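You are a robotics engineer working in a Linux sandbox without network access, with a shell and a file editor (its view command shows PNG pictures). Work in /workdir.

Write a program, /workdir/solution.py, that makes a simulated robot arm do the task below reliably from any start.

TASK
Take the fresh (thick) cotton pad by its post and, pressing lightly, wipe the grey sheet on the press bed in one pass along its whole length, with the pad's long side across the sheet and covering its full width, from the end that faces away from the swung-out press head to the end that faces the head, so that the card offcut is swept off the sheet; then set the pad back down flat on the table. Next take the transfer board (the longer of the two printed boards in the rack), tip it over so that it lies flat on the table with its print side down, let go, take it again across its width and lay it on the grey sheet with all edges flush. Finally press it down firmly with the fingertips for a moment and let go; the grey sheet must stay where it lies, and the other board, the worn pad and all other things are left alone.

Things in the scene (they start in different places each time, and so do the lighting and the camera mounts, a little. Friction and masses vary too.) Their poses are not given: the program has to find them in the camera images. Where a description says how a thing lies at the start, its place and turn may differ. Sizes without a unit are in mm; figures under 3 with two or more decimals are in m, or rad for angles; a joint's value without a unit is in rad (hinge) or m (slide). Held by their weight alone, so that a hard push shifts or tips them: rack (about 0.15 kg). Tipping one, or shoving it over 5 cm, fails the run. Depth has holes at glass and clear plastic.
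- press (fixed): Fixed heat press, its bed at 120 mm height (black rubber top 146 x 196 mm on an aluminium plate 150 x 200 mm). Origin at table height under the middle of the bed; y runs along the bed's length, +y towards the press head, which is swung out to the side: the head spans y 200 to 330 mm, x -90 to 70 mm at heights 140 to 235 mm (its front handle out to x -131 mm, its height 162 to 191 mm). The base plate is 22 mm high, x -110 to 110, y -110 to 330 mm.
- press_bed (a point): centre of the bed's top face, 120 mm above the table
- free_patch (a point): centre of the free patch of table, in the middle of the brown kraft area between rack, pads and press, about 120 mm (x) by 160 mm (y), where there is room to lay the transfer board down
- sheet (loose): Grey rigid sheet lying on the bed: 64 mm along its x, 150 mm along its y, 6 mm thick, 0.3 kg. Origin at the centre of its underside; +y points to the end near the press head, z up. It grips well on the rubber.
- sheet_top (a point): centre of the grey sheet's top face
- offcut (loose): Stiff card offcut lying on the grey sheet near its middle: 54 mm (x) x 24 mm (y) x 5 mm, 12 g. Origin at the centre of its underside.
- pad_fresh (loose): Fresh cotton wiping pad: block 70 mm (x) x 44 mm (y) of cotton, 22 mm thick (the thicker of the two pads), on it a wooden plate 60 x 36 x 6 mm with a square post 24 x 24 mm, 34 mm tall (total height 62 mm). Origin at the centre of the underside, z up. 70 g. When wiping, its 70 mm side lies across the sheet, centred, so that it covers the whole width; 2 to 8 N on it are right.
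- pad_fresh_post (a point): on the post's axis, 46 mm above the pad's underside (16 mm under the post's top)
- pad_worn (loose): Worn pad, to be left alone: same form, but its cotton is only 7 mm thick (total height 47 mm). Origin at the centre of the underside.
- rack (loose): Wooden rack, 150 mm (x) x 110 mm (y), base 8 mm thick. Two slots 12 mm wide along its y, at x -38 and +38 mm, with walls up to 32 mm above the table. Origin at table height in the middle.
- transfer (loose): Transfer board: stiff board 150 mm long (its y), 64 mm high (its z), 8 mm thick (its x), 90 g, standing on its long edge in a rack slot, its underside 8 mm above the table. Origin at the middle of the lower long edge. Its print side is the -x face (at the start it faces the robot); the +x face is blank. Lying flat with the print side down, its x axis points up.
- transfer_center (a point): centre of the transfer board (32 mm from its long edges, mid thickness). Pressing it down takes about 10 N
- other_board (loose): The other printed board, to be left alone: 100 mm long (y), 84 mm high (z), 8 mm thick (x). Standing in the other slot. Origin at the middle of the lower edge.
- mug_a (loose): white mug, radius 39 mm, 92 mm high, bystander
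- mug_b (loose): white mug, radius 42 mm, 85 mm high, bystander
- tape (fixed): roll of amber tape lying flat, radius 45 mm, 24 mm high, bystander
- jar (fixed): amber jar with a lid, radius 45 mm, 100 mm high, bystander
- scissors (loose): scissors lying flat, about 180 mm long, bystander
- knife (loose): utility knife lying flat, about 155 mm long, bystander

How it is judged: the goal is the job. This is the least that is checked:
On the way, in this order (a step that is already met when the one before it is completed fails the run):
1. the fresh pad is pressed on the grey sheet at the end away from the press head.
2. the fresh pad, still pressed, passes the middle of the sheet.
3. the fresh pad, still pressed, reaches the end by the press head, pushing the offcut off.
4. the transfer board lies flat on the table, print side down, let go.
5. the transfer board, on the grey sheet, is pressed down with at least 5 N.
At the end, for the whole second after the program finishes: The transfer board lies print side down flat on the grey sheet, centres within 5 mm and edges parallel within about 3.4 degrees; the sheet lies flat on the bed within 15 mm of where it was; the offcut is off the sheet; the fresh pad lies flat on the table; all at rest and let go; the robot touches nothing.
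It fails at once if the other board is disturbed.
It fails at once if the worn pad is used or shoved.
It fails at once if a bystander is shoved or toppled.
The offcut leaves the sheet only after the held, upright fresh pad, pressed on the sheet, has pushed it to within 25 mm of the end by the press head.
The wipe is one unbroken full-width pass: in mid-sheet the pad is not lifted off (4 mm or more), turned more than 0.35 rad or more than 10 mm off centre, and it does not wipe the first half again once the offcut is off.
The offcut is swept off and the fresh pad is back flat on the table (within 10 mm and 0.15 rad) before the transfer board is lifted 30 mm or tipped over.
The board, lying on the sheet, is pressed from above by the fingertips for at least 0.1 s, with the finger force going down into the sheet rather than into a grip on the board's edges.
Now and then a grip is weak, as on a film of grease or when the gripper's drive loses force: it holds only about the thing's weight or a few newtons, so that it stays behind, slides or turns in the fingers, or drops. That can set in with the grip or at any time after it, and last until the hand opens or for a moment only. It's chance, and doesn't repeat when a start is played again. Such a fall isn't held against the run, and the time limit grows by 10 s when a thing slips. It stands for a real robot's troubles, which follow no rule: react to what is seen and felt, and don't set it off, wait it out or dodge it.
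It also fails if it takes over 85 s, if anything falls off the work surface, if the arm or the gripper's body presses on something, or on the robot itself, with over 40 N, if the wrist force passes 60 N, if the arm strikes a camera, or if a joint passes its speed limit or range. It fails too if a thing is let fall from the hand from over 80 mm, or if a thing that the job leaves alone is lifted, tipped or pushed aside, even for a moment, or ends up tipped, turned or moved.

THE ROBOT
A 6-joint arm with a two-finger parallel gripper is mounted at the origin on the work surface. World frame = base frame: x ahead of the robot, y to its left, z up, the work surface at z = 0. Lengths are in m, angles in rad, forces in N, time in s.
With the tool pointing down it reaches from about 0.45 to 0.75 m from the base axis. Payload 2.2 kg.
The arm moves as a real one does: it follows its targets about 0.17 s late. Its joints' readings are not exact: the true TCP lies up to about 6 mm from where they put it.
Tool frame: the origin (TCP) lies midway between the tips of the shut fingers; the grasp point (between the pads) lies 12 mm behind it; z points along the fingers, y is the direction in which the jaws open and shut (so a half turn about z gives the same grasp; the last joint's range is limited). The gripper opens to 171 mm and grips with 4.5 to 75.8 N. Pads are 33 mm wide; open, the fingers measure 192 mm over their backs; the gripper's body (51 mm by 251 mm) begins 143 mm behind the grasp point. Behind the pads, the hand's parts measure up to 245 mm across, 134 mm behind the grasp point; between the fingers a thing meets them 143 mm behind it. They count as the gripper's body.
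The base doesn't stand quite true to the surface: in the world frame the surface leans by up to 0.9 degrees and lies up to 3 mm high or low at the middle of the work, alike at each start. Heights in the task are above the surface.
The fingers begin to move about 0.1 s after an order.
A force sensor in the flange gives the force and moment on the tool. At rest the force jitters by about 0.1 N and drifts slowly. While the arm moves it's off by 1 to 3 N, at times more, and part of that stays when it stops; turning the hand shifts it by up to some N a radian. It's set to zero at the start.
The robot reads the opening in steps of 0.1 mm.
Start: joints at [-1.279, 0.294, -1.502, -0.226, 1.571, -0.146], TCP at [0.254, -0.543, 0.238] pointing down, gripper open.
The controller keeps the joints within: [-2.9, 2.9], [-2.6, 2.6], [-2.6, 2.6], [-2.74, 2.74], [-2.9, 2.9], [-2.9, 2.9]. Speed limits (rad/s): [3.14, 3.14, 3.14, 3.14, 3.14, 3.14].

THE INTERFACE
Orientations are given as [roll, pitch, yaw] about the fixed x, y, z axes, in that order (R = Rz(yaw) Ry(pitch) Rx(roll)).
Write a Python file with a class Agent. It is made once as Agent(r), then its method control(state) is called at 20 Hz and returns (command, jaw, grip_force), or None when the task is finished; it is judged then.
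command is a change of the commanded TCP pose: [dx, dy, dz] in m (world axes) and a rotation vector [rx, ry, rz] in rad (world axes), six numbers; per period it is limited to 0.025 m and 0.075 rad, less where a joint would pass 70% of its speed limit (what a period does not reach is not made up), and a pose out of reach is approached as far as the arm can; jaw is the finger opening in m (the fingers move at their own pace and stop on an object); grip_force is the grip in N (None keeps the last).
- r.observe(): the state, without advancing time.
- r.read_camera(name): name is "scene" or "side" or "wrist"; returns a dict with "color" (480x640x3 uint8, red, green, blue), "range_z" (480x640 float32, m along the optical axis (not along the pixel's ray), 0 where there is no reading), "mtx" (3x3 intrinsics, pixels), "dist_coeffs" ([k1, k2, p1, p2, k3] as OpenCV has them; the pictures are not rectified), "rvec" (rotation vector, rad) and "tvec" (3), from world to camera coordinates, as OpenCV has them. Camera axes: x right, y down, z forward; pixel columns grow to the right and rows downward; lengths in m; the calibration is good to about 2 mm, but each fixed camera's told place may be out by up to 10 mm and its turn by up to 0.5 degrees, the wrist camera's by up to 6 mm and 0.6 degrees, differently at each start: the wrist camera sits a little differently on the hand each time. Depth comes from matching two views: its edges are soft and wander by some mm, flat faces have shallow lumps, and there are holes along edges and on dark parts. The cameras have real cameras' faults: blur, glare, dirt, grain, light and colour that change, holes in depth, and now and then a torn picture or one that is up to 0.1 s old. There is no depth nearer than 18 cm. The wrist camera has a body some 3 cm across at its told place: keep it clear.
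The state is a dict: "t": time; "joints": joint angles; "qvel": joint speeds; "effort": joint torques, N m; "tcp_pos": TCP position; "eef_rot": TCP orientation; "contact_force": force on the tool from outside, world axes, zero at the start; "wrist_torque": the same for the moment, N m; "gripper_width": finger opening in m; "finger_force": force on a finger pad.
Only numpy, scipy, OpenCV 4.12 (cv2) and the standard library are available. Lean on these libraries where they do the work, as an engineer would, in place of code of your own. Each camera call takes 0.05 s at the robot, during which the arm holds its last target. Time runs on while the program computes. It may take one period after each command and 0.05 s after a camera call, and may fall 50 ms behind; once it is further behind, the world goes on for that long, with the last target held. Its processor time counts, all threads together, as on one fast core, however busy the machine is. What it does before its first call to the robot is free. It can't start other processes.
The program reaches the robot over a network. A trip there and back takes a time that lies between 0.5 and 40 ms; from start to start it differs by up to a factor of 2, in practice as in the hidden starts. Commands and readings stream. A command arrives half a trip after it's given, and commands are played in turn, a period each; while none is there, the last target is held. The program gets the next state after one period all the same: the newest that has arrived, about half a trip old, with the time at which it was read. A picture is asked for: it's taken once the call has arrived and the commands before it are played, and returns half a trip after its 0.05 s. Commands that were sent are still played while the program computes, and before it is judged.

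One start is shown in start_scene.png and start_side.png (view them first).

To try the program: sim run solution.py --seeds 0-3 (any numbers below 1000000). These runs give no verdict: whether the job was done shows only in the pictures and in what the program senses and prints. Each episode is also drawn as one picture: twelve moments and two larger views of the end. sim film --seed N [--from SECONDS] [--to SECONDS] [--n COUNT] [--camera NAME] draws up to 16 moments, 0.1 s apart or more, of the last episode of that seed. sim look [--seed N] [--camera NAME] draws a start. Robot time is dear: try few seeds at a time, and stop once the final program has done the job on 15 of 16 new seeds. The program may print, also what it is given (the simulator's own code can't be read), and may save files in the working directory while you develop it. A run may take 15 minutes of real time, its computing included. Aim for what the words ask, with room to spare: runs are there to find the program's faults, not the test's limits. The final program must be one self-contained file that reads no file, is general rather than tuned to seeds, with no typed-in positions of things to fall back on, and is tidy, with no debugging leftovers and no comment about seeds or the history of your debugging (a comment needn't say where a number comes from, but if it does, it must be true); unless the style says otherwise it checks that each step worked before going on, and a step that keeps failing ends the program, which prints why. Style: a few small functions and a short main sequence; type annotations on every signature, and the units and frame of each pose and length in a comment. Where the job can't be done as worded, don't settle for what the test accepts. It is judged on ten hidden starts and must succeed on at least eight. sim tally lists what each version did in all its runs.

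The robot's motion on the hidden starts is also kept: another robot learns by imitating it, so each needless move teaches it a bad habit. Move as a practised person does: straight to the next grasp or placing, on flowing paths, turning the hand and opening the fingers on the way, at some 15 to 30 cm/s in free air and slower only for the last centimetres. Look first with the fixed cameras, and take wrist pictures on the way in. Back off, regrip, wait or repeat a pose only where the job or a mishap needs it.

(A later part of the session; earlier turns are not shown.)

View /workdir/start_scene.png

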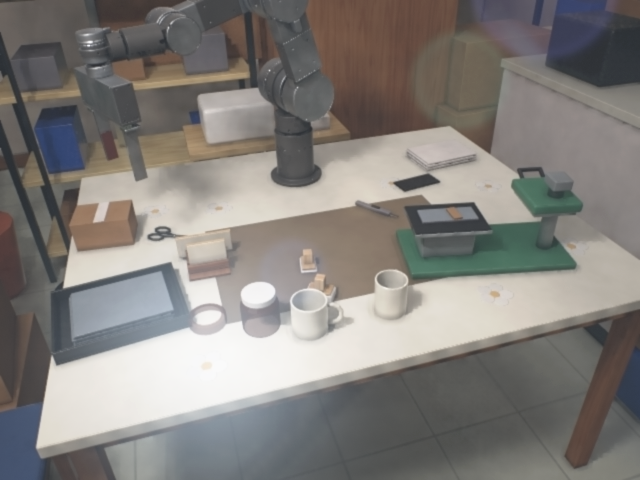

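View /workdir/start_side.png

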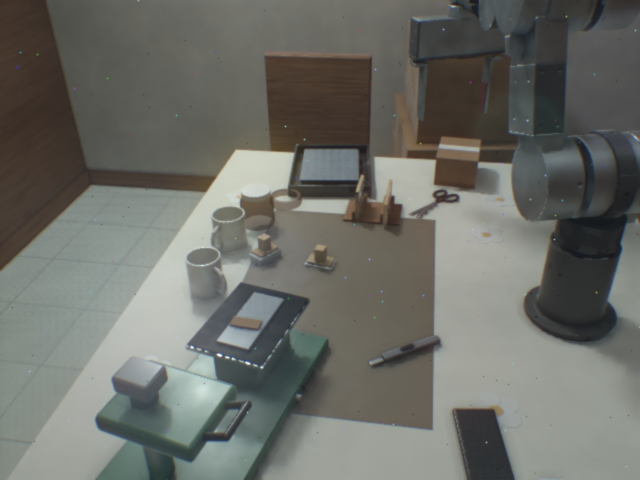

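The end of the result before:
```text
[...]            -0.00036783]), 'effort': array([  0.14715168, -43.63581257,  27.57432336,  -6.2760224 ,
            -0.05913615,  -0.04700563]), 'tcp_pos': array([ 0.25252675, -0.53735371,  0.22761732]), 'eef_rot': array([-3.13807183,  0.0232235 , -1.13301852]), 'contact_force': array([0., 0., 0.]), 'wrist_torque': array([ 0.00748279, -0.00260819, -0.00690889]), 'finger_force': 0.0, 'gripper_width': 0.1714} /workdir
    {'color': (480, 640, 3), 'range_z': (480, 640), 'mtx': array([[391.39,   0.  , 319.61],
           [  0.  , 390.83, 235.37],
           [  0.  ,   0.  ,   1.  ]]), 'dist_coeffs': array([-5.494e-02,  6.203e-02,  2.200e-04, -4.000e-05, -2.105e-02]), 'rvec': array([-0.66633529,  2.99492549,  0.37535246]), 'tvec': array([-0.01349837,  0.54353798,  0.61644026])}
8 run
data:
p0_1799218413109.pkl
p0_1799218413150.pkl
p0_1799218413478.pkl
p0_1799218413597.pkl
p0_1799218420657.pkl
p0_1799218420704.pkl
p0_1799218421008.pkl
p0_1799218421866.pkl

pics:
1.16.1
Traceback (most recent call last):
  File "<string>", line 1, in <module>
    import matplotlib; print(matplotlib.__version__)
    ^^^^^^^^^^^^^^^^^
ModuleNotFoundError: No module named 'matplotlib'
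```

```bash
cd /workdir; cat > dev/viz.py <<'E'
import numpy as np, cv2, pickle, glob
def cloud(c):
    v,u=np.mgrid[0:480,0:640]
    p=cv2.undistortPoints(np.stack([u,v],-1).reshape(-1,1,2).astype(np.float32),c['mtx'],c['dist_coeffs']).reshape(480,640,2)
    z=c['range_z'][...,None]
    P=np.concatenate([p*z,z],-1)
    R=cv2.Rodrigues(c['rvec'])[0]
    W=(P-c['tvec'])@R
    W[c['range_z']==0]=np.nan
    return W
def campos(c):
    R=cv2.Rodrigues(c['rvec'])[0]; return -R.T@c['tvec']
def top(c,res=0.002,x0=0.2,x1=0.95,y0=-0.55,y1=0.65,zmax=.25):
    W=cloud(c).reshape(-1,3); col=c['color'].reshape(-1,3)
    m=np.isfinite(W[:,0])&(W[:,0]>x0)&(W[:,0]<x1)&(W[:,1]>y0)&(W[:,1]<y1)&(W[:,2]<zmax)&(W[:,2]>-.03)
    W=W[m];col=col[m];o=np.argsort(W[:,2]);W=W[o];col=col[o]
    H=int((x1-x0)/res)+2;Wd=int((y1-y0)/res)+2
    im=np.zeros((H,Wd,3),np.uint8);hm=np.zeros((H,Wd,3),np.uint8)
    i=((W[:,0]-x0)/res).astype(int);j=((W[:,1]-y0)/res).astype(int)
    hc=cv2.applyColorMap(np.clip((W[:,2]+.01)/.16*255,0,255).astype(np.uint8)[:,None],cv2.COLORMAP_TURBO)[:,0]
    im[i,j]=col[:,::-1];hm[i,j]=hc
    return im,hm
E
cat > dev/v1.py <<'E'
from viz import *
fs=sorted(glob.glob('/workdir/data/p0*'))
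D=[pickle.load(open(f,'rb')) for f in fs]
for n in('scene','side'):
    cv2.imwrite(f'/workdir/pics/all_{n}.png',np.vstack([np.hstack([cv2.resize(D[2*i+j][n][0]['color'][100:420,:,::-1],None,fx=1.2,fy=1.2) for j in range(2)]) for i in range(4)]))
    for d in D: print(n,campos(d[n][0]),d[n][0]['mtx'][0,0],d[n][0]['dist_coeffs'])
d=D[0]
cv2.imwrite('/workdir/pics/top.png',np.vstack([np.hstack(top(d[n][0])) for n in('scene','side')]))
cv2.imwrite('/workdir/pics/w.png',d['wrist'][0]['color'][...,::-1])
from scipy.spatial.transform import Rotation as Rot
for d in D:
    c=d['wrist'][0];R=Rot.from_euler('xyz',d['st']['eef_rot']).as_matrix()
    print(R.T@(campos(c)-d['st']['tcp_pos']), (R.T@cv2.Rodrigues(c['rvec'])[0].T).round(3).tolist())
E
cd dev; python3 v1.py
```

View /workdir/pics/all_scene.png

View /workdir/pics/all_side.png

View /workdir/pics/top.png

View /workdir/pics/w.png

```text
scene [ 1.72161348 -0.39564384  0.85744499] 536.05 [0. 0. 0. 0. 0.]
scene [ 1.70348057 -0.4048237   0.87563789] 536.05 [0. 0. 0. 0. 0.]
scene [ 1.70825047 -0.42553156  0.8336847 ] 536.05 [0. 0. 0. 0. 0.]
scene [ 1.72212922 -0.41016311  0.85917216] 536.05 [0. 0. 0. 0. 0.]
scene [ 1.71181288 -0.41467272  0.86000317] 536.05 [0. 0. 0. 0. 0.]
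scene [ 1.70613135 -0.40734155  0.86765309] 536.05 [0. 0. 0. 0. 0.]
scene [ 1.71925604 -0.38626049  0.86195764] 536.05 [0. 0. 0. 0. 0.]
scene [ 1.69690173 -0.41915839  0.83420185] 536.05 [0. 0. 0. 0. 0.]
side [0.3483695  1.09263636 0.83873348] 608.2933333333333 [0. 0. 0. 0. 0.]
side [0.3515289  1.07191851 0.8016136 ] 608.2933333333333 [0. 0. 0. 0. 0.]
side [0.35112053 1.08599451 0.8163567 ] 608.2933333333333 [0. 0. 0. 0. 0.]
side [0.33097217 1.09963338 0.80377129] 608.2933333333333 [0. 0. 0. 0. 0.]
side [0.33190042 1.08237525 0.82394931] 608.2933333333333 [0. 0. 0. 0. 0.]
side [0.34994371 1.07641445 0.81796807] 608.2933333333333 [0. 0. 0. 0. 0.]
side [0.36648206 1.05763745 0.83141377] 608.2933333333333 [0. 0. 0. 0. 0.]
side [0.33197544 1.0701382  0.82439685] 608.2933333333333 [0. 0. 0. 0. 0.]
[ 0.07928485  0.01536882 -0.23803261] [[-0.0, -0.975, -0.223], [1.0, -0.0, 0.0], [-0.0, -0.223, 0.975]]
[ 0.07927019  0.01536984 -0.2380587 ] [[-0.0, -0.975, -0.223], [1.0, -0.0, 0.0], [-0.0, -0.223, 0.975]]
[ 0.07927481  0.01537696 -0.23811584] [[-0.0, -0.975, -0.223], [1.0, -0.0, 0.0], [-0.0, -0.223, 0.975]]
[ 0.07927702  0.01537466 -0.2380641 ] [[-0.0, -0.975, -0.223], [1.0, -0.0, 0.0], [-0.0, -0.223, 0.975]]
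[ 0.07930167  0.01538591 -0.2382907 ] [[-0.0, -0.975, -0.223], [1.0, -0.0, 0.0], [-0.0, -0.223, 0.975]]
[ 0.079276    0.01537605 -0.23811678] [[-0.0, -0.975, -0.223], [1.0, -0.0, 0.0], [-0.0, -0.223, 0.975]]
[ 0.07926786  0.01537344 -0.2380858 ] [[-0.0, -0.975, -0.223], [1.0, -0.0, 0.0], [-0.0, -0.223, 0.975]]
[ 0.07926572  0.01536697 -0.23803948] [[-0.0, -0.975, -0.223], [1.0, -0.0, 0.0], [-0.0, -0.223, 0.975]]
```

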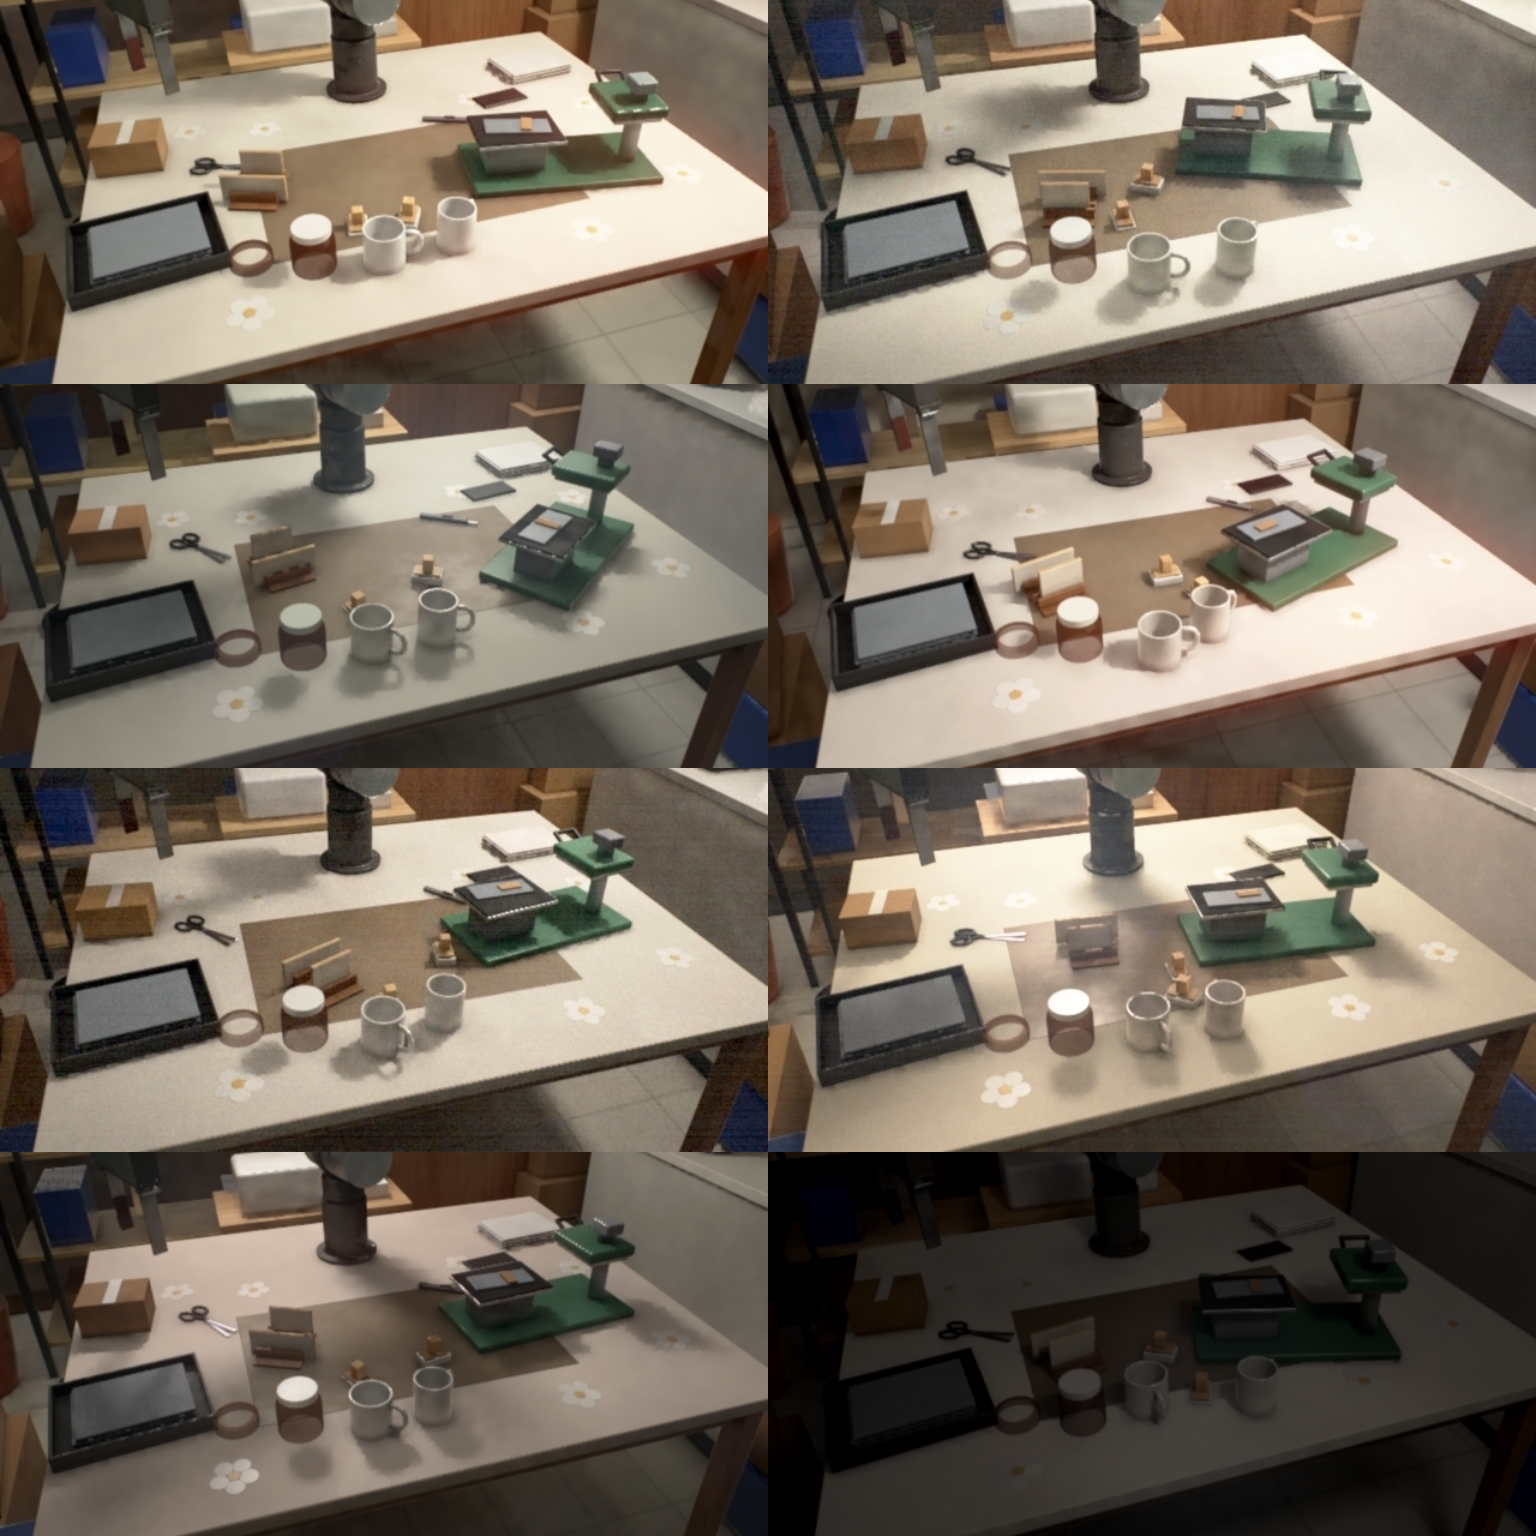

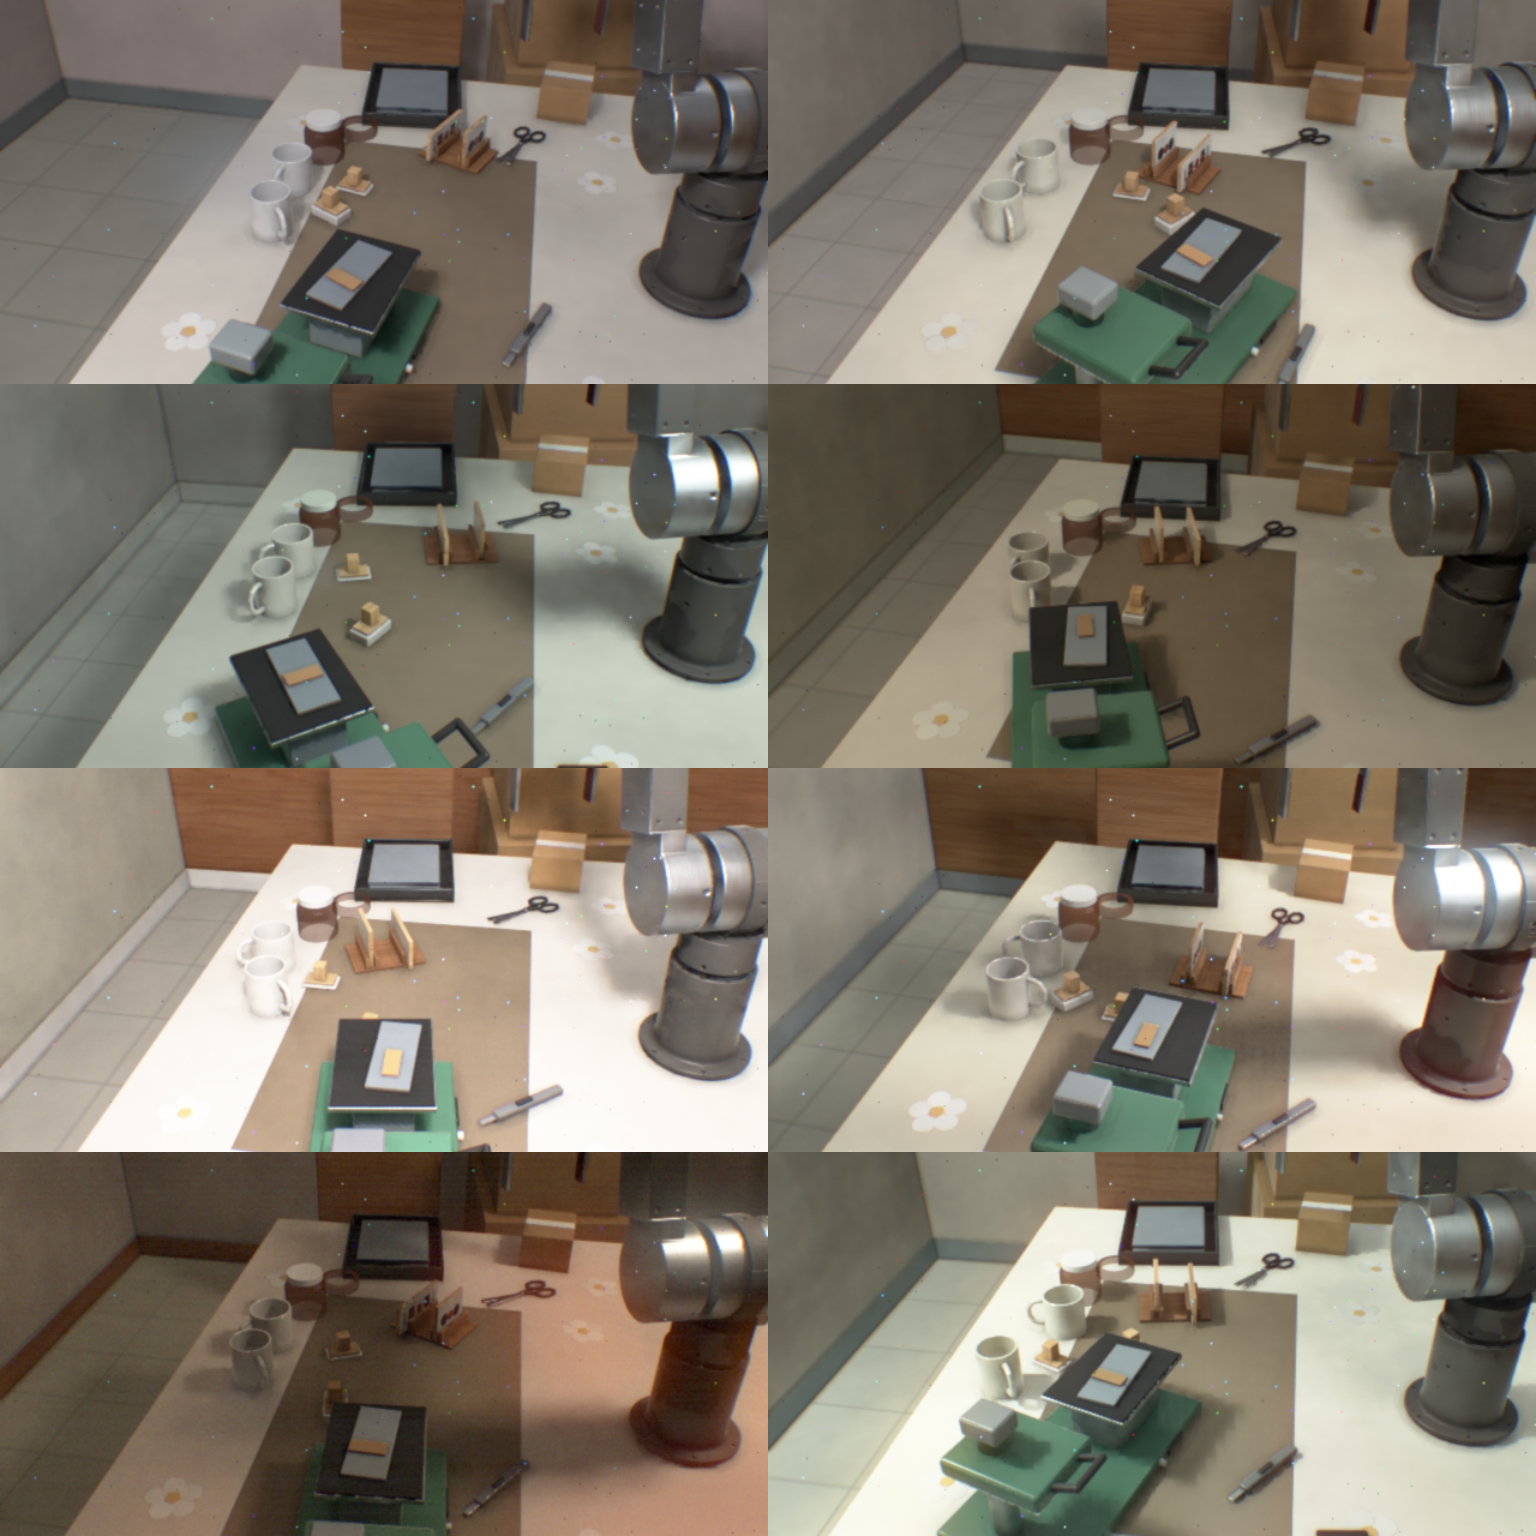

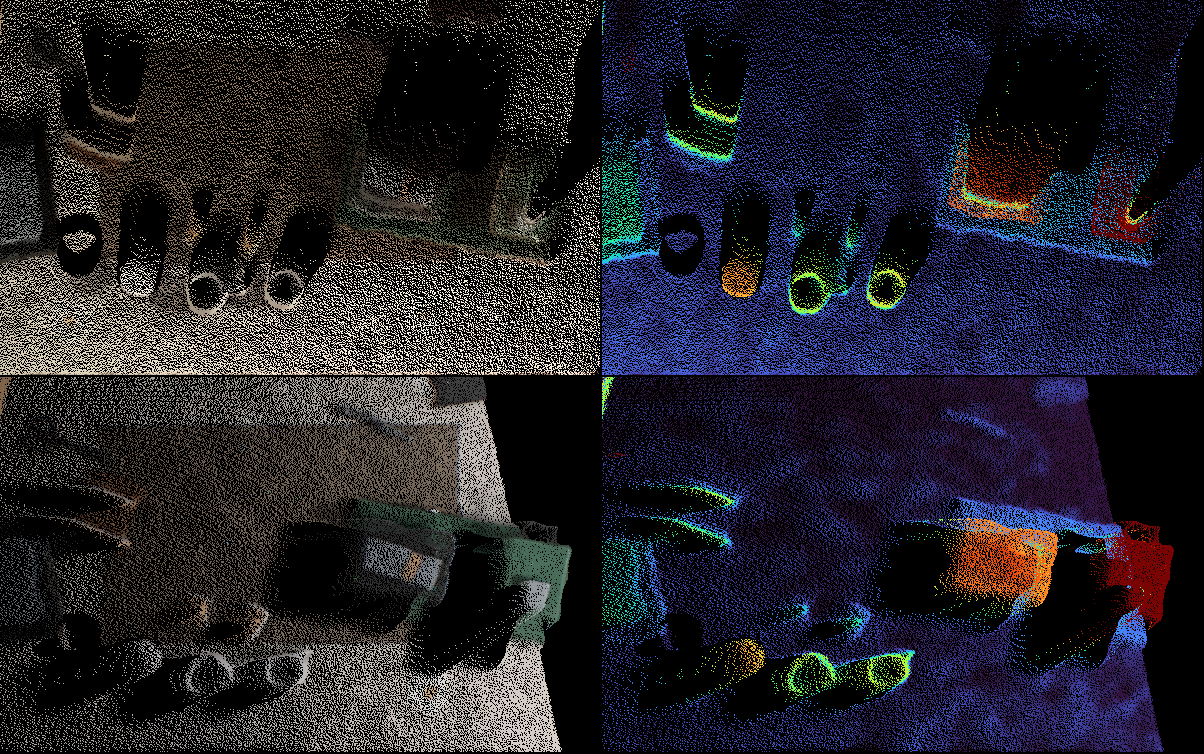

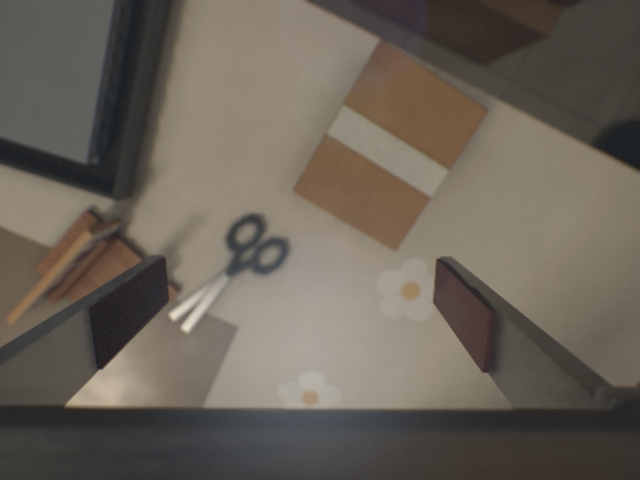

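```bash
cd /workdir; cat > dev/probe1.py <<'E'
import numpy as np, pickle, time
from scipy.spatial.transform import Rotation as Rot
def down(yaw,tilt=0,roll=0): return Rot.from_euler('z',yaw)*Rot.from_euler('y',tilt)*Rot.from_euler('x',np.pi+roll)
class Agent:
    def __init__(s, r):
        s.r=r; s.log=[]; s.pics=[]; s.g=s.main(); s.p=np.array([.254,-.543,.238]); s.R=down(-1.133); s.jaw=.171
    def move(s,p,R,T,hold=.8):
        p0,R0=s.p.copy(),s.R; w=(R*R0.inv()).as_rotvec(); n=int(T*20)
        for i in range(1,n+1):
            u=i/n; u=u**3*(10-15*u+6*u*u)
            pn=p0+(np.array(p)-p0)*u; Rn=Rot.from_rotvec(w*u)*R0
            c=np.r_[pn-s.p,(Rn*s.R.inv()).as_rotvec()]; s.p,s.R=pn,Rn
            yield c
        for i in range(int(hold*20)): yield np.zeros(6)
    def snap(s,*names):
        s.pics.append((s.st,{n:s.r.read_camera(n) for n in names}))
    def main(s):
        s.snap('scene','side','wrist')
        for i in range(20): yield np.zeros(6)
        yield from s.move([.52,-.25,.2],down(0),2); s.snap('wrist')
        yield from s.move([.58,-.0,.2],down(0),1.5); s.snap('wrist','scene','side')
        s.jaw=.06
        yield from s.move([.58,-.0,.13],down(0),1); s.snap('wrist')
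        s.jaw=0
        yield from s.move([.55,.2,.27],down(0),1.5); s.snap('wrist')
        s.jaw=.171
        yield from s.move([.55,-.05,.25],down(.6,0,.3),2); s.snap('wrist')
        yield from s.move([.55,-.2,.2],down(0,-.6),2); s.snap('wrist','scene','side')
        yield from s.move([.55,-.05,.15],down(0,.8),3); s.snap('wrist','scene','side')
    def control(s, st):
        s.st=st
        s.log.append((st,s.p.copy(),s.R.as_rotvec()))
        c=next(s.g,None)
        if c is None:
            pickle.dump((s.log,s.pics),open('/workdir/data/p1_%d.pkl'%(time.time()*1000),'wb')); return None
        return c,s.jaw,20
E
sim run dev/probe1.py --seeds 0-1; ls pics data
```

```text
seed 0: ran (21.96 s)
  peaks (forces smoothed over 0.04 s; joint_speed as a share of its limit): {'wrist_N': 1.63, 'joint_speed': 0.7}
seed 1: ran (21.9 s)
  peaks (forces smoothed over 0.04 s; joint_speed as a share of its limit): {'wrist_N': 1.63, 'joint_speed': 0.7}
seed 0 drawn, picture: /workdir/pics/film_10_0.png
seed 1 drawn, picture: /workdir/pics/film_10_1.png
2 run
data:
p0_1799218413109.pkl
p0_1799218413150.pkl
p0_1799218413478.pkl
p0_1799218413597.pkl
p0_1799218420657.pkl
p0_1799218420704.pkl
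p0_1799218421008.pkl
p0_1799218421866.pkl
p1_1799218532723.pkl
p1_1799218533602.pkl

pics:
all_scene.png
all_side.png
film_10_0.png
film_10_1.png
top.png
w.png
```

```bash
cd /workdir/dev; cat > v2.py <<'E'
from viz import *
from scipy.spatial.transform import Rotation as Rot
np.set_printoptions(precision=4,suppress=True,linewidth=200)
fs=sorted(glob.glob('/workdir/data/p1*'))
log,pics=pickle.load(open(fs[0],'rb'))
for st,p,w in log[::6]:
    R=Rot.from_euler('xyz',st['eef_rot'])
    print('%.2f'%st['t'],p,((st['tcp_pos']-p)*1000).round(1),(R*Rot.from_rotvec(w).inv()).as_rotvec().round(3),st['joints'].round(2),st['contact_force'].round(1),st['gripper_width'])
ims=[p[1]['wrist']['color'][...,::-1] for p in pics]
def dz(c):
    W=cloud(c)[...,2]; im=cv2.applyColorMap(np.clip((np.nan_to_num(W)+.01)/.16*255,0,255).astype(np.uint8),cv2.COLORMAP_TURBO); im[np.isnan(W)]=0; return im
cv2.imwrite('/workdir/pics/w.png',np.vstack([np.hstack([ims[i],dz(pics[i][1]['wrist'])]) for i in (1,2,3,4)]))
E
python3 v2.py
```

View /workdir/pics/w.png

View /workdir/pics/film_10_0.png

```text
0.00 [ 0.254 -0.543  0.238] [ -1.5   5.6 -10.4] [ 0.023  0.007 -0.   ] [-1.28  0.3  -1.51 -0.22  1.57 -0.15] [0. 0. 0.] 0.1714
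0.48 [ 0.254 -0.543  0.238] [ -1.5   5.6 -10.3] [ 0.022  0.007 -0.   ] [-1.28  0.3  -1.51 -0.22  1.57 -0.15] [0.2 0.3 0.1] 0.171
0.78 [ 0.254 -0.543  0.238] [ -1.5   5.7 -10.4] [ 0.023  0.007 -0.   ] [-1.28  0.3  -1.51 -0.22  1.57 -0.15] [ 0.1  0.3 -0.2] 0.171
1.08 [ 0.254 -0.543  0.238] [ -1.5   5.6 -10.3] [ 0.022  0.007 -0.   ] [-1.28  0.3  -1.51 -0.22  1.57 -0.15] [0.1 0.4 0.1] 0.171
1.38 [ 0.2563 -0.5405  0.2377] [ -3.7   3.2 -10. ] [ 0.022  0.007 -0.01 ] [-1.28  0.3  -1.51 -0.22  1.57 -0.15] [0.1 0.2 0.1] 0.171
1.68 [ 0.2815 -0.5127  0.2341] [-17.1 -18.1   0.9] [ 0.004  0.002 -0.072] [-1.26  0.28 -1.53 -0.24  1.57 -0.17] [-0.8 -0.5  0.2] 0.171
1.98 [ 0.3384 -0.45    0.2259] [-33.4 -37.5   5. ] [ 0.001  0.001 -0.144] [-1.16  0.22 -1.62 -0.27  1.57 -0.25] [-0.3 -0.1  0.6] 0.171
2.28 [ 0.4118 -0.3692  0.2155] [-40.4 -45.8   6.7] [ 0.     0.    -0.176] [-1.    0.17 -1.71 -0.32  1.57 -0.36] [1.8 1.9 0.9] 0.171
2.58 [ 0.4766 -0.2978  0.2062] [-33.6 -38.3   6.8] [-0.001 -0.002 -0.147] [-0.81  0.18 -1.74 -0.35  1.57 -0.48] [2.4 3.6 0.6] 0.171
2.88 [ 0.5129 -0.2578  0.201 ] [-17.7 -18.3   2.9] [ 0.001  0.001 -0.074] [-0.66  0.23 -1.72 -0.37  1.57 -0.56] [1.4 4.5 0.3] 0.171
3.18 [ 0.52 -0.25  0.2 ] [-2.5 -2.8  0.7] [ 0.001  0.    -0.011] [-0.61  0.26 -1.69 -0.37  1.57 -0.6 ] [1.7 4.4 0.1] 0.171
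3.48 [ 0.52 -0.25  0.2 ] [-0.  -0.9  0.6] [-0.    -0.    -0.001] [-0.6   0.26 -1.69 -0.37  1.57 -0.6 ] [1.3 4.3 0.3] 0.171
3.78 [ 0.52 -0.25  0.2 ] [ 0.3 -0.5  0.5] [ 0. -0. -0.] [-0.6   0.26 -1.69 -0.37  1.57 -0.6 ] [ 1.3  4.4 -0.2] 0.171
4.15 [ 0.5202 -0.2493  0.2   ] [ 0.2 -1.1  0.5] [-0.  0. -0.] [-0.6   0.26 -1.68 -0.37  1.57 -0.6 ] [ 1.4  4.4 -0.2] 0.171
4.45 [ 0.5273 -0.2195  0.2   ] [ -4.7 -22.2   0.1] [-0.     0.001 -0.001] [-0.59  0.26 -1.69 -0.38  1.57 -0.58] [1.1 2.6 0.2] 0.171
4.75 [ 0.5463 -0.1406  0.2   ] [-10.4 -47.4   0.8] [-0.001 -0.    -0.   ] [-0.49  0.23 -1.72 -0.38  1.57 -0.49] [1.7 3.3 0.8] 0.171
5.05 [ 0.5674 -0.0525  0.2   ] [-10.6 -47.5   1. ] [-0.    -0.001  0.002] [-0.33  0.22 -1.73 -0.39  1.57 -0.33] [ 0.5  4.1 -0.2] 0.171
5.35 [ 0.5788 -0.0048  0.2   ] [ -4.7 -21.6   1.2] [-0.    -0.002  0.003] [-0.2   0.25 -1.7  -0.38  1.57 -0.2 ] [1.6 4.  0.1] 0.171
5.65 [0.58 0.   0.2 ] [-0.1 -2.1  0.5] [-0.    -0.     0.001] [-0.16  0.27 -1.68 -0.37  1.57 -0.16] [ 1.3  4.3 -0.3] 0.171
5.95 [0.58 0.   0.2 ] [ 0.3 -1.   0.6] [-0.    -0.    -0.001] [-0.15  0.27 -1.67 -0.37  1.57 -0.15] [1.1 4.  0.1] 0.171
6.25 [0.58 0.   0.2 ] [ 0.3 -0.6  0.5] [-0. -0. -0.] [-0.15  0.27 -1.67 -0.37  1.57 -0.15] [1.1 4.1 0.3] 0.171
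6.73 [0.58   0.     0.1959] [ 0.4 -0.5  4.4] [-0.  0.  0.] [-0.15  0.27 -1.67 -0.37  1.57 -0.15] [0.8 3.8 0.3] 0.1641
7.03 [0.58  0.    0.165] [ 0.8 -0.5 20. ] [-0.    -0.001  0.   ] [-0.15  0.29 -1.71 -0.43  1.57 -0.15] [1.7 4.1 0.5] 0.1268
7.33 [0.58   0.     0.1341] [-0.2 -0.4 14.5] [ 0.     0.003 -0.   ] [-0.15  0.34 -1.77 -0.54  1.57 -0.15] [1.4 4.1 0.2] 0.0887
7.63 [0.58 0.   0.13] [ 0.2 -0.4  1.4] [ 0.     0.001 -0.   ] [-0.15  0.37 -1.8  -0.6   1.57 -0.15] [ 1.8  4.3 -0. ] 0.060500000000000005
7.93 [0.58 0.   0.13] [ 0.6 -0.5  1. ] [-0.    -0.001  0.   ] [-0.15  0.38 -1.8  -0.61  1.57 -0.15] [1.8 4.  0.6] 0.060000000000000005
8.23 [0.58 0.   0.13] [ 0.4 -0.4  0.6] [-0. -0. -0.] [-0.15  0.38 -1.8  -0.61  1.57 -0.15] [2.  4.3 0.5] 0.060000000000000005
8.60 [0.5794 0.0038 0.1327] [ 1.  -4.1 -2.2] [-0. -0. -0.] [-0.15  0.38 -1.8  -0.61  1.57 -0.15] [1.6 4.1 0.6] 0.0531
8.90 [0.5737 0.042  0.1594] [  3.4 -25.5 -18.2] [ 0.     0.002 -0.001] [-0.12  0.35 -1.79 -0.57  1.57 -0.12] [ 1.4  2.6 -1. ] 0.0158
9.20 [0.5631 0.1125 0.2087] [  6.7 -40.7 -27.9] [ 0. -0.  0.] [-0.03  0.28 -1.74 -0.44  1.57 -0.03] [2.2 3.8 0.2] 0.0005
9.50 [0.5537 0.1756 0.2529] [  6.  -32.5 -21.5] [ 0.001 -0.003  0.002] [ 0.1   0.23 -1.62 -0.28  1.57  0.1 ] [1.3 4.4 0.1] 0.0005
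9.80 [0.5501 0.1995 0.2696] [ 2.1 -9.1 -4.4] [ 0.002 -0.005  0.003] [ 0.18  0.22 -1.5  -0.16  1.57  0.18] [1.1 4.5 1.6] 0.0005
10.10 [0.55 0.2  0.27] [ 0.1 -1.1 -0.3] [ 0.     0.001 -0.   ] [ 0.2   0.23 -1.47 -0.13  1.57  0.2 ] [ 1.7  3.9 -0.2] 0.0005
10.40 [0.55 0.2  0.27] [ 0.3 -0.7  0.3] [ 0.  0. -0.] [ 0.2   0.23 -1.47 -0.13  1.57  0.2 ] [1.9 3.9 0. ] 0.0005
10.70 [0.55 0.2  0.27] [ 0.3 -0.5  0.4] [ 0.  0. -0.] [ 0.2   0.23 -1.47 -0.13  1.57  0.2 ] [2.  3.9 0.2] 0.0005
11.06 [0.55   0.1933 0.2695] [0.6 5.6 1. ] [-0.007 -0.002 -0.012] [ 0.2   0.23 -1.47 -0.13  1.57  0.19] [1.7 4.9 0.4] 0.0194
11.36 [0.55   0.1592 0.2667] [ 0.2 21.6  2. ] [-0.025 -0.007 -0.05 ] [ 0.15  0.21 -1.5  -0.13  1.59  0.11] [2.  5.5 0.1] 0.0574
11.66 [0.55   0.0983 0.2619] [ 0.8 35.4  3.7] [-0.043 -0.013 -0.084] [ 0.04  0.18 -1.53 -0.11  1.65 -0.12] [1.  4.6 0.1] 0.0955
11.96 [0.55   0.0294 0.2563] [ 0.6 37.6  4.3] [-0.048 -0.014 -0.092] [-0.11  0.19 -1.5  -0.03  1.7  -0.44] [2.  4.9 1.1] 0.1336
12.26 [ 0.55   -0.0241  0.2521] [ 0.6 26.8  2.9] [-0.036 -0.01  -0.069] [-0.25  0.26 -1.39  0.09  1.73 -0.73] [1.2 5.6 0.2] 0.169
12.56 [ 0.55   -0.0479  0.2502] [0.4 9.4 1. ] [-0.015 -0.003 -0.029] [-0.33  0.32 -1.29  0.19  1.74 -0.91] [1.5 4.9 0.5] 0.171
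12.86 [ 0.55 -0.05  0.25] [0.3 0.3 0.5] [-0.002 -0.    -0.002] [-0.35  0.35 -1.25  0.22  1.74 -0.97] [0.9 5.6 0.2] 0.171
13.16 [ 0.55 -0.05  0.25] [ 0.3 -0.2  0.6] [-0. -0.  0.] [-0.35  0.35 -1.25  0.22  1.74 -0.97] [0.9 5.5 0.2] 0.171
13.46 [ 0.55 -0.05  0.25] [ 0.3 -0.4  0.5] [-0. -0.  0.] [-0.35  0.35 -1.24  0.22  1.74 -0.97] [1.3 5.8 0.4] 0.171
13.82 [ 0.55   -0.0513  0.2496] [0.4 0.8 0.9] [0.001 0.006 0.005] [-0.35  0.35 -1.24  0.22  1.74 -0.97] [1.1 6.  0.1] 0.171
14.12 [ 0.55   -0.0655  0.2448] [0.8 9.1 3.4] [0.007 0.042 0.042] [-0.37  0.32 -1.31  0.16  1.75 -0.96] [1.3 6.1 0.6] 0.171
14.43 [ 0.55   -0.0976  0.2341] [ 1.3 18.5  7.5] [0.013 0.084 0.086] [-0.42  0.21 -1.54 -0.07  1.78 -0.92] [1.5 5.6 0.4] 0.171
14.72 [ 0.55   -0.139   0.2203] [ 1.9 22.1  9.7] [0.014 0.102 0.104] [-0.52  0.1  -1.87 -0.47  1.83 -0.85] [0.2 4.8 1.4] 0.171
15.03 [ 0.55   -0.1755  0.2082] [ 2.3 17.6  9.6] [0.009 0.083 0.087] [-0.61  0.09 -2.17 -0.95  1.89 -0.75] [-0.2  3.7  1.8] 0.171
15.32 [ 0.55   -0.196   0.2013] [1.6 7.9 5.9] [0.003 0.043 0.044] [-0.68  0.2  -2.34 -1.38  1.93 -0.66] [-0.7  4.   1. ] 0.171
15.62 [ 0.55 -0.2   0.2 ] [ 1.2 -0.5  3.2] [-0.003  0.004  0.006] [-0.7   0.29 -2.39 -1.59  1.94 -0.62] [-1.3  4.3  1.2] 0.171
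15.93 [ 0.55 -0.2   0.2 ] [ 0.9 -0.8  2. ] [-0.002 -0.002  0.   ] [-0.7   0.3  -2.4  -1.61  1.94 -0.61] [-1.2  4.7  1.5] 0.171
16.23 [ 0.55 -0.2   0.2 ] [ 0.5 -0.5  0.8] [-0. -0.  0.] [-0.7   0.3  -2.4  -1.61  1.94 -0.61] [-1.3  4.2  2.1] 0.171
16.71 [ 0.55   -0.1999  0.2   ] [ 0.4 -0.5  0.5] [-0.    -0.001  0.   ] [-0.7   0.3  -2.4  -1.61  1.95 -0.61] [-1.   4.2  1.9] 0.171
17.01 [ 0.55   -0.1971  0.199 ] [-0.5 -2.4 -0.6] [ 0.002 -0.017 -0.001] [-0.7   0.3  -2.4  -1.6   1.94 -0.61] [-1.1  3.8  1.8] 0.171
17.31 [ 0.55   -0.187   0.1957] [-0.2 -6.7  1.4] [ 0.002 -0.058 -0.001] [-0.67  0.25 -2.36 -1.48  1.89 -0.59] [-0.3  3.7  0.9] 0.171
17.61 [ 0.55   -0.1685  0.1895] [ -0.1 -11.1   2.5] [ 0.003 -0.101 -0.001] [-0.59  0.19 -2.26 -1.21  1.8  -0.55] [-1.1  3.8  1.5] 0.171
17.91 [ 0.55   -0.1435  0.1812] [  0.4 -14.4   4.1] [ 0.004 -0.135 -0.001] [-0.49  0.18 -2.04 -0.83  1.67 -0.48] [0.7 4.  1.2] 0.171
18.21 [ 0.55   -0.1157  0.1719] [  0.5 -15.5   4.2] [ 0.005 -0.147 -0.002] [-0.38  0.28 -1.71 -0.39  1.56 -0.38] [1.6 4.  0.2] 0.171
18.51 [ 0.55   -0.0892  0.1631] [  0.7 -14.3   3.3] [ 0.005 -0.135 -0.002] [-0.3   0.51 -1.28  0.07  1.49 -0.28] [ 2.   4.1 -0.8] 0.171
18.81 [ 0.55   -0.0683  0.1561] [  1.5 -11.1   2. ] [ 0.005 -0.103 -0.002] [-0.24  0.82 -0.73  0.54  1.46 -0.21] [ 3.   4.2 -2. ] 0.171
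19.11 [ 0.55   -0.0553  0.1518] [  0.4 -11.8  -0.8] [ 0.002 -0.105 -0.002] [-0.21  1.15 -0.11  0.95  1.45 -0.17] [ 3.6  3.4 -2.1] 0.171
19.41 [ 0.55   -0.0504  0.1501] [-18.8  -6.7  -7. ] [-0.    -0.088  0.001] [-0.2   1.21 -0.01  1.05  1.44 -0.15] [ 2.8  3.8 -3.3] 0.171
19.71 [ 0.55 -0.05  0.15] [-23.6  -4.9  -7.2] [-0.002 -0.077  0.002] [-0.19  1.22 -0.    1.06  1.44 -0.14] [ 2.4  3.9 -3.1] 0.171
20.01 [ 0.55 -0.05  0.15] [-23.9  -4.8  -7.2] [-0.003 -0.076  0.002] [-0.19  1.22 -0.    1.07  1.44 -0.14] [ 2.7  4.  -3.3] 0.171
20.31 [ 0.55 -0.05  0.15] [-23.9  -4.8  -7.3] [-0.003 -0.076  0.002] [-0.19  1.22 -0.    1.07  1.44 -0.14] [ 2.6  3.9 -3.3] 0.171
```

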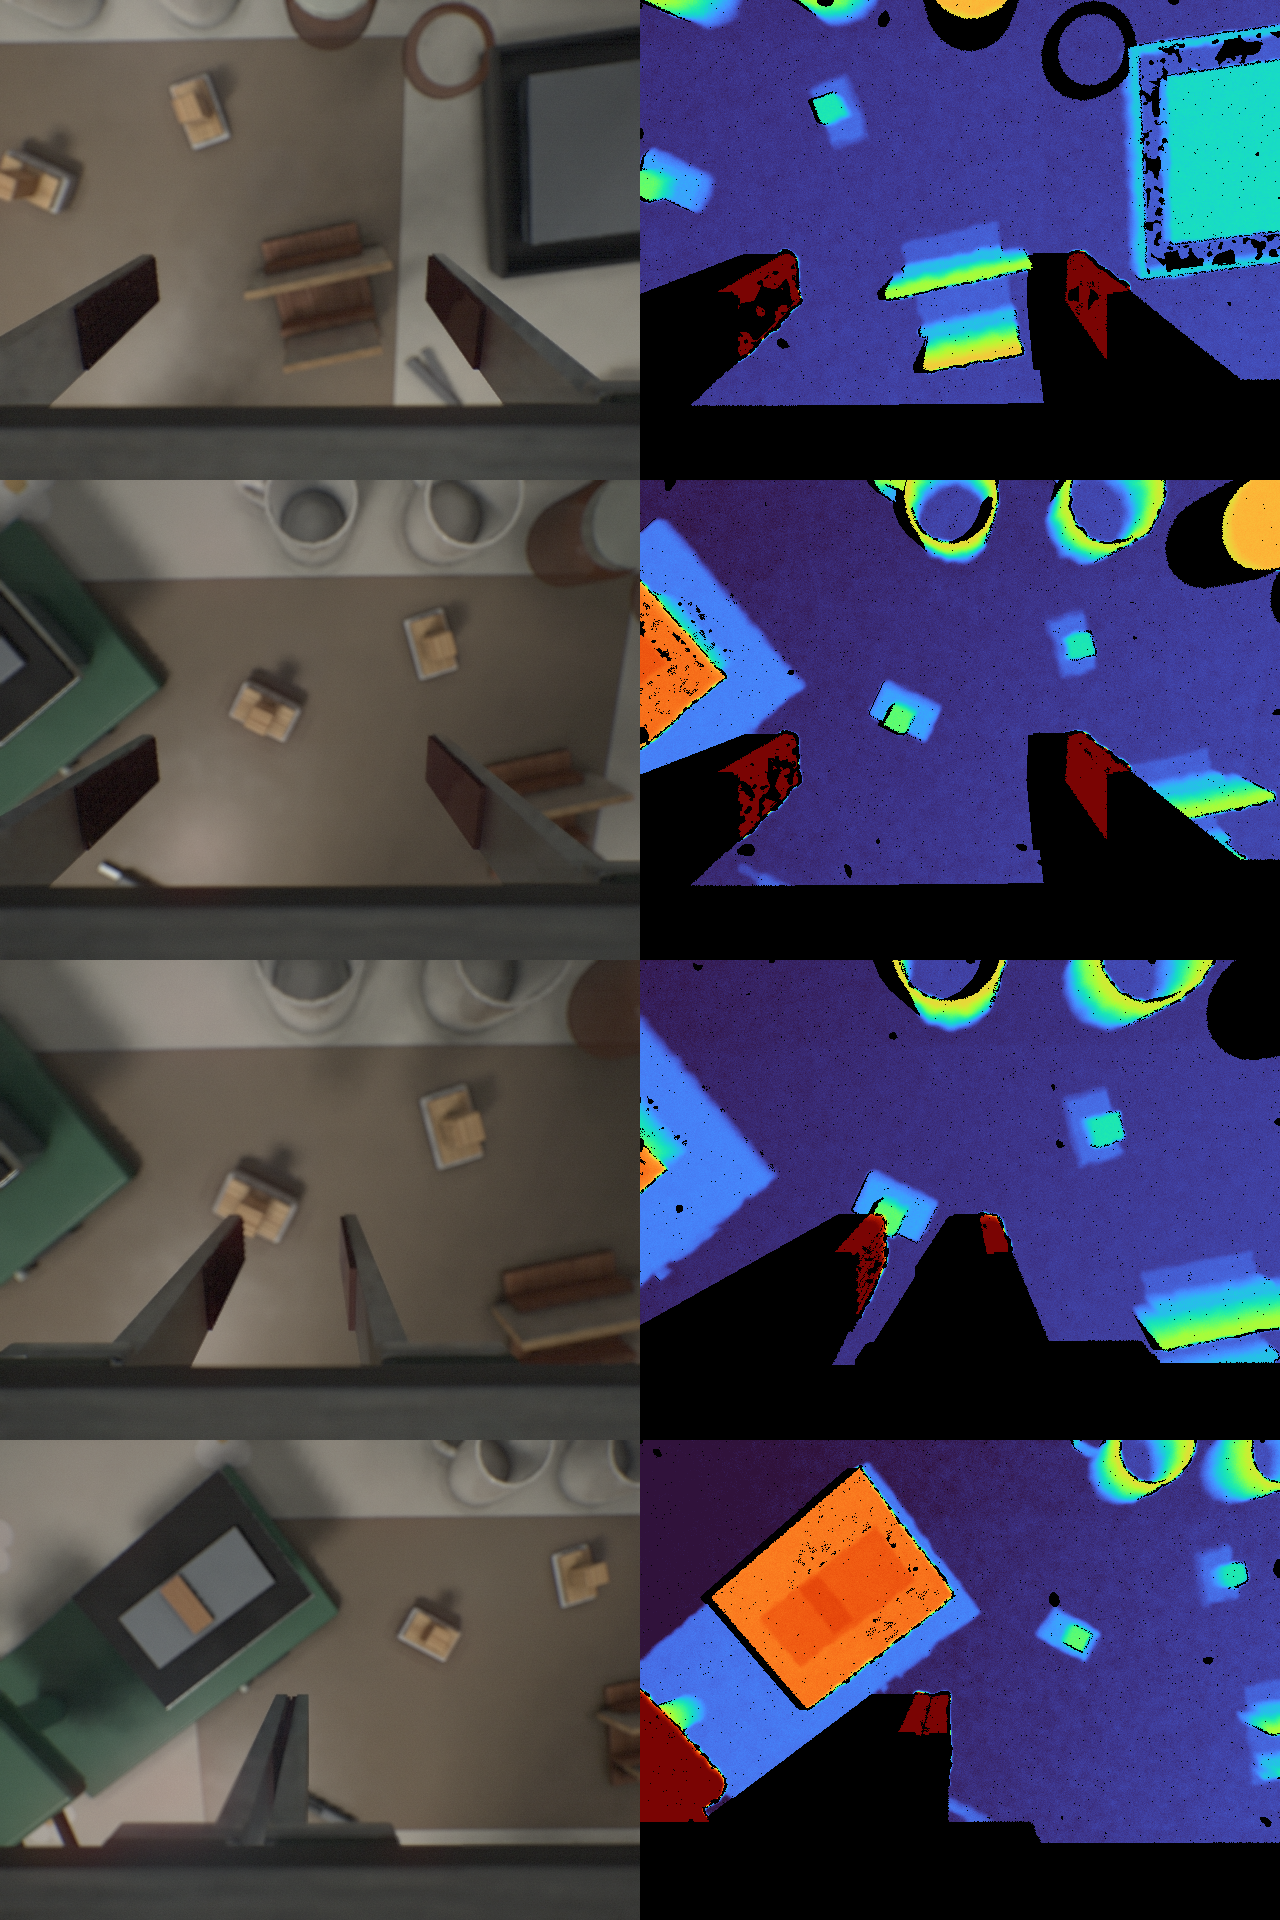

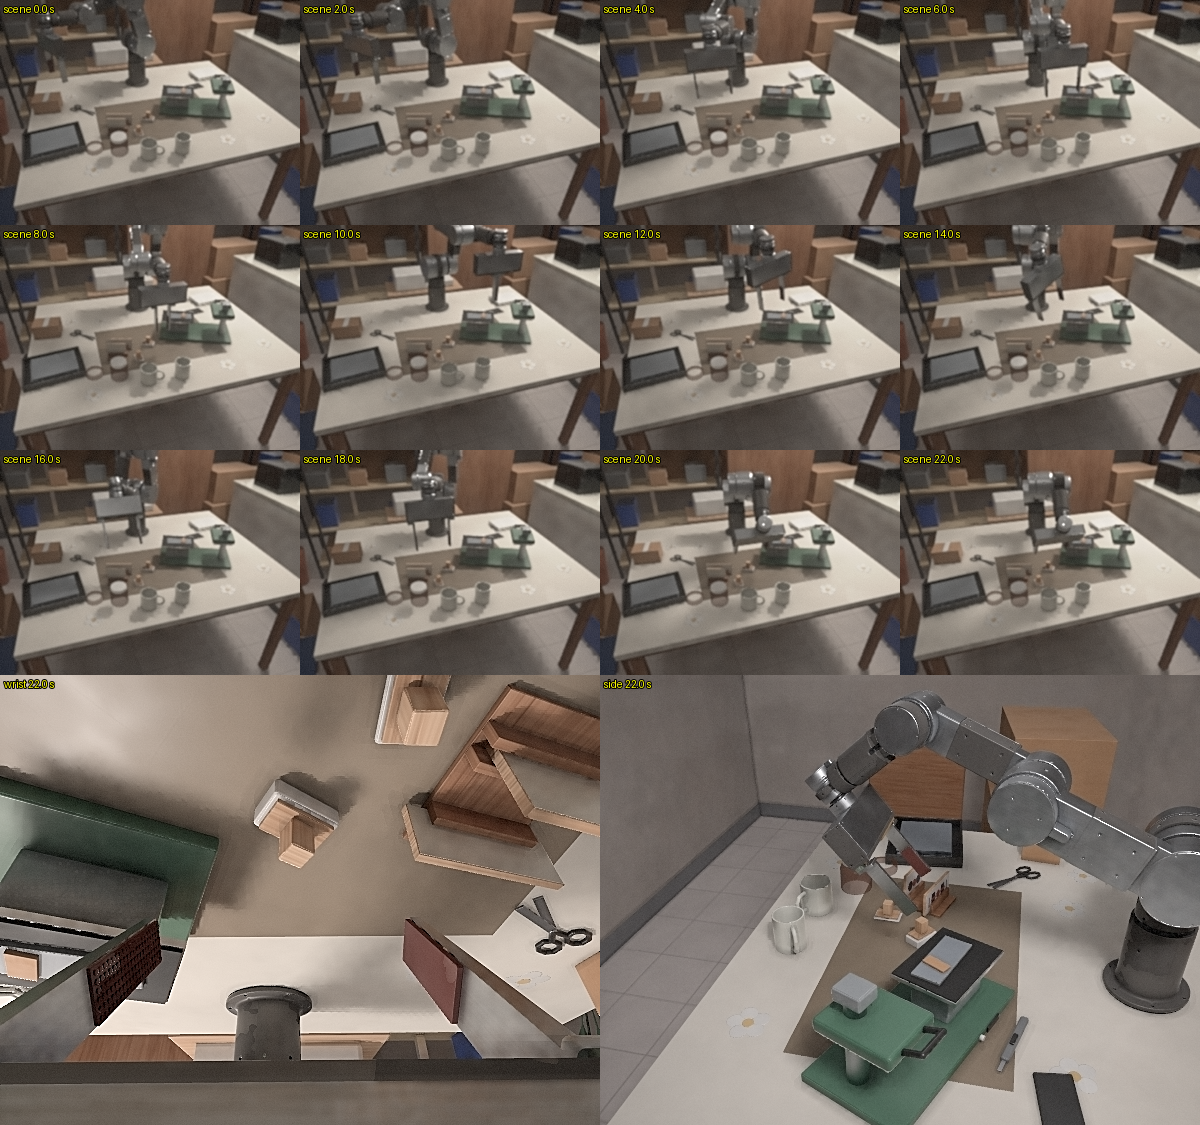

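```bash
cd /workdir/dev; cat > kin.py <<'E'
from viz import *
from scipy.spatial.transform import Rotation as Rot
from scipy.optimize import least_squares
np.set_printoptions(precision=4,suppress=True,linewidth=200)
fs=sorted(glob.glob('/workdir/data/p1*'))
log,pics=pickle.load(open(fs[0],'rb'))
Q=np.array([l[0]['joints'] for l in log]);P=np.array([l[0]['tcp_pos'] for l in log]);R=Rot.from_euler('xyz',[l[0]['eef_rot'] for l in log])
def E(a,t): return Rot.from_euler(a,t)
import itertools
for s5,s6,o5,o6,o4 in itertools.product((1,-1),(1,-1),range(4),range(4),range(4)):
    R4=E('z',Q[:,0])*E('y',Q[:,1]-Q[:,2]+Q[:,3]+o4*np.pi/2)
    Rt=R4*E('z',s5*Q[:,4]+o5*np.pi/2)*E('y',np.pi/2)*E('z',s6*Q[:,5]+o6*np.pi/2)
    e=(Rt*R.inv()).magnitude().max()
    if e<.05: print(s5,s6,o5,o6,o4,e)
R1=E('z',Q[:,0]);R2=R1*E('y',Q[:,1]);R3=R2*E('y',-Q[:,2]);R4=R3*E('y',Q[:,3])
ez=[0,0,1.];ey=[0,1.,0];ex=[1.,0,0]
cols=[np.tile(ez,(len(Q),1)),R1.apply(ex),R1.apply(ey),R2.apply(ez),R2.apply(ex),R3.apply(ez),R3.apply(ex),R4.apply(ez),R4.apply(ex),R.apply(ez),R.apply(ex),R.apply(ey)]
A=np.stack([c.ravel() for c in cols],1);x=np.linalg.lstsq(A,P.ravel(),rcond=None)[0];print(x,np.abs(A@x-P.ravel()).max())
E
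python3 kin.py
```

```text
1 1 3 2 0 1.2972919704307698e-15
-1 1 3 0 2 1.0667921826352156e-15
[ 0.3192  0.      0.0875  0.3147 -0.      0.2872 -0.      0.2224  0.      0.3176  0.      0.    ] 1.1102230246251565e-15
```

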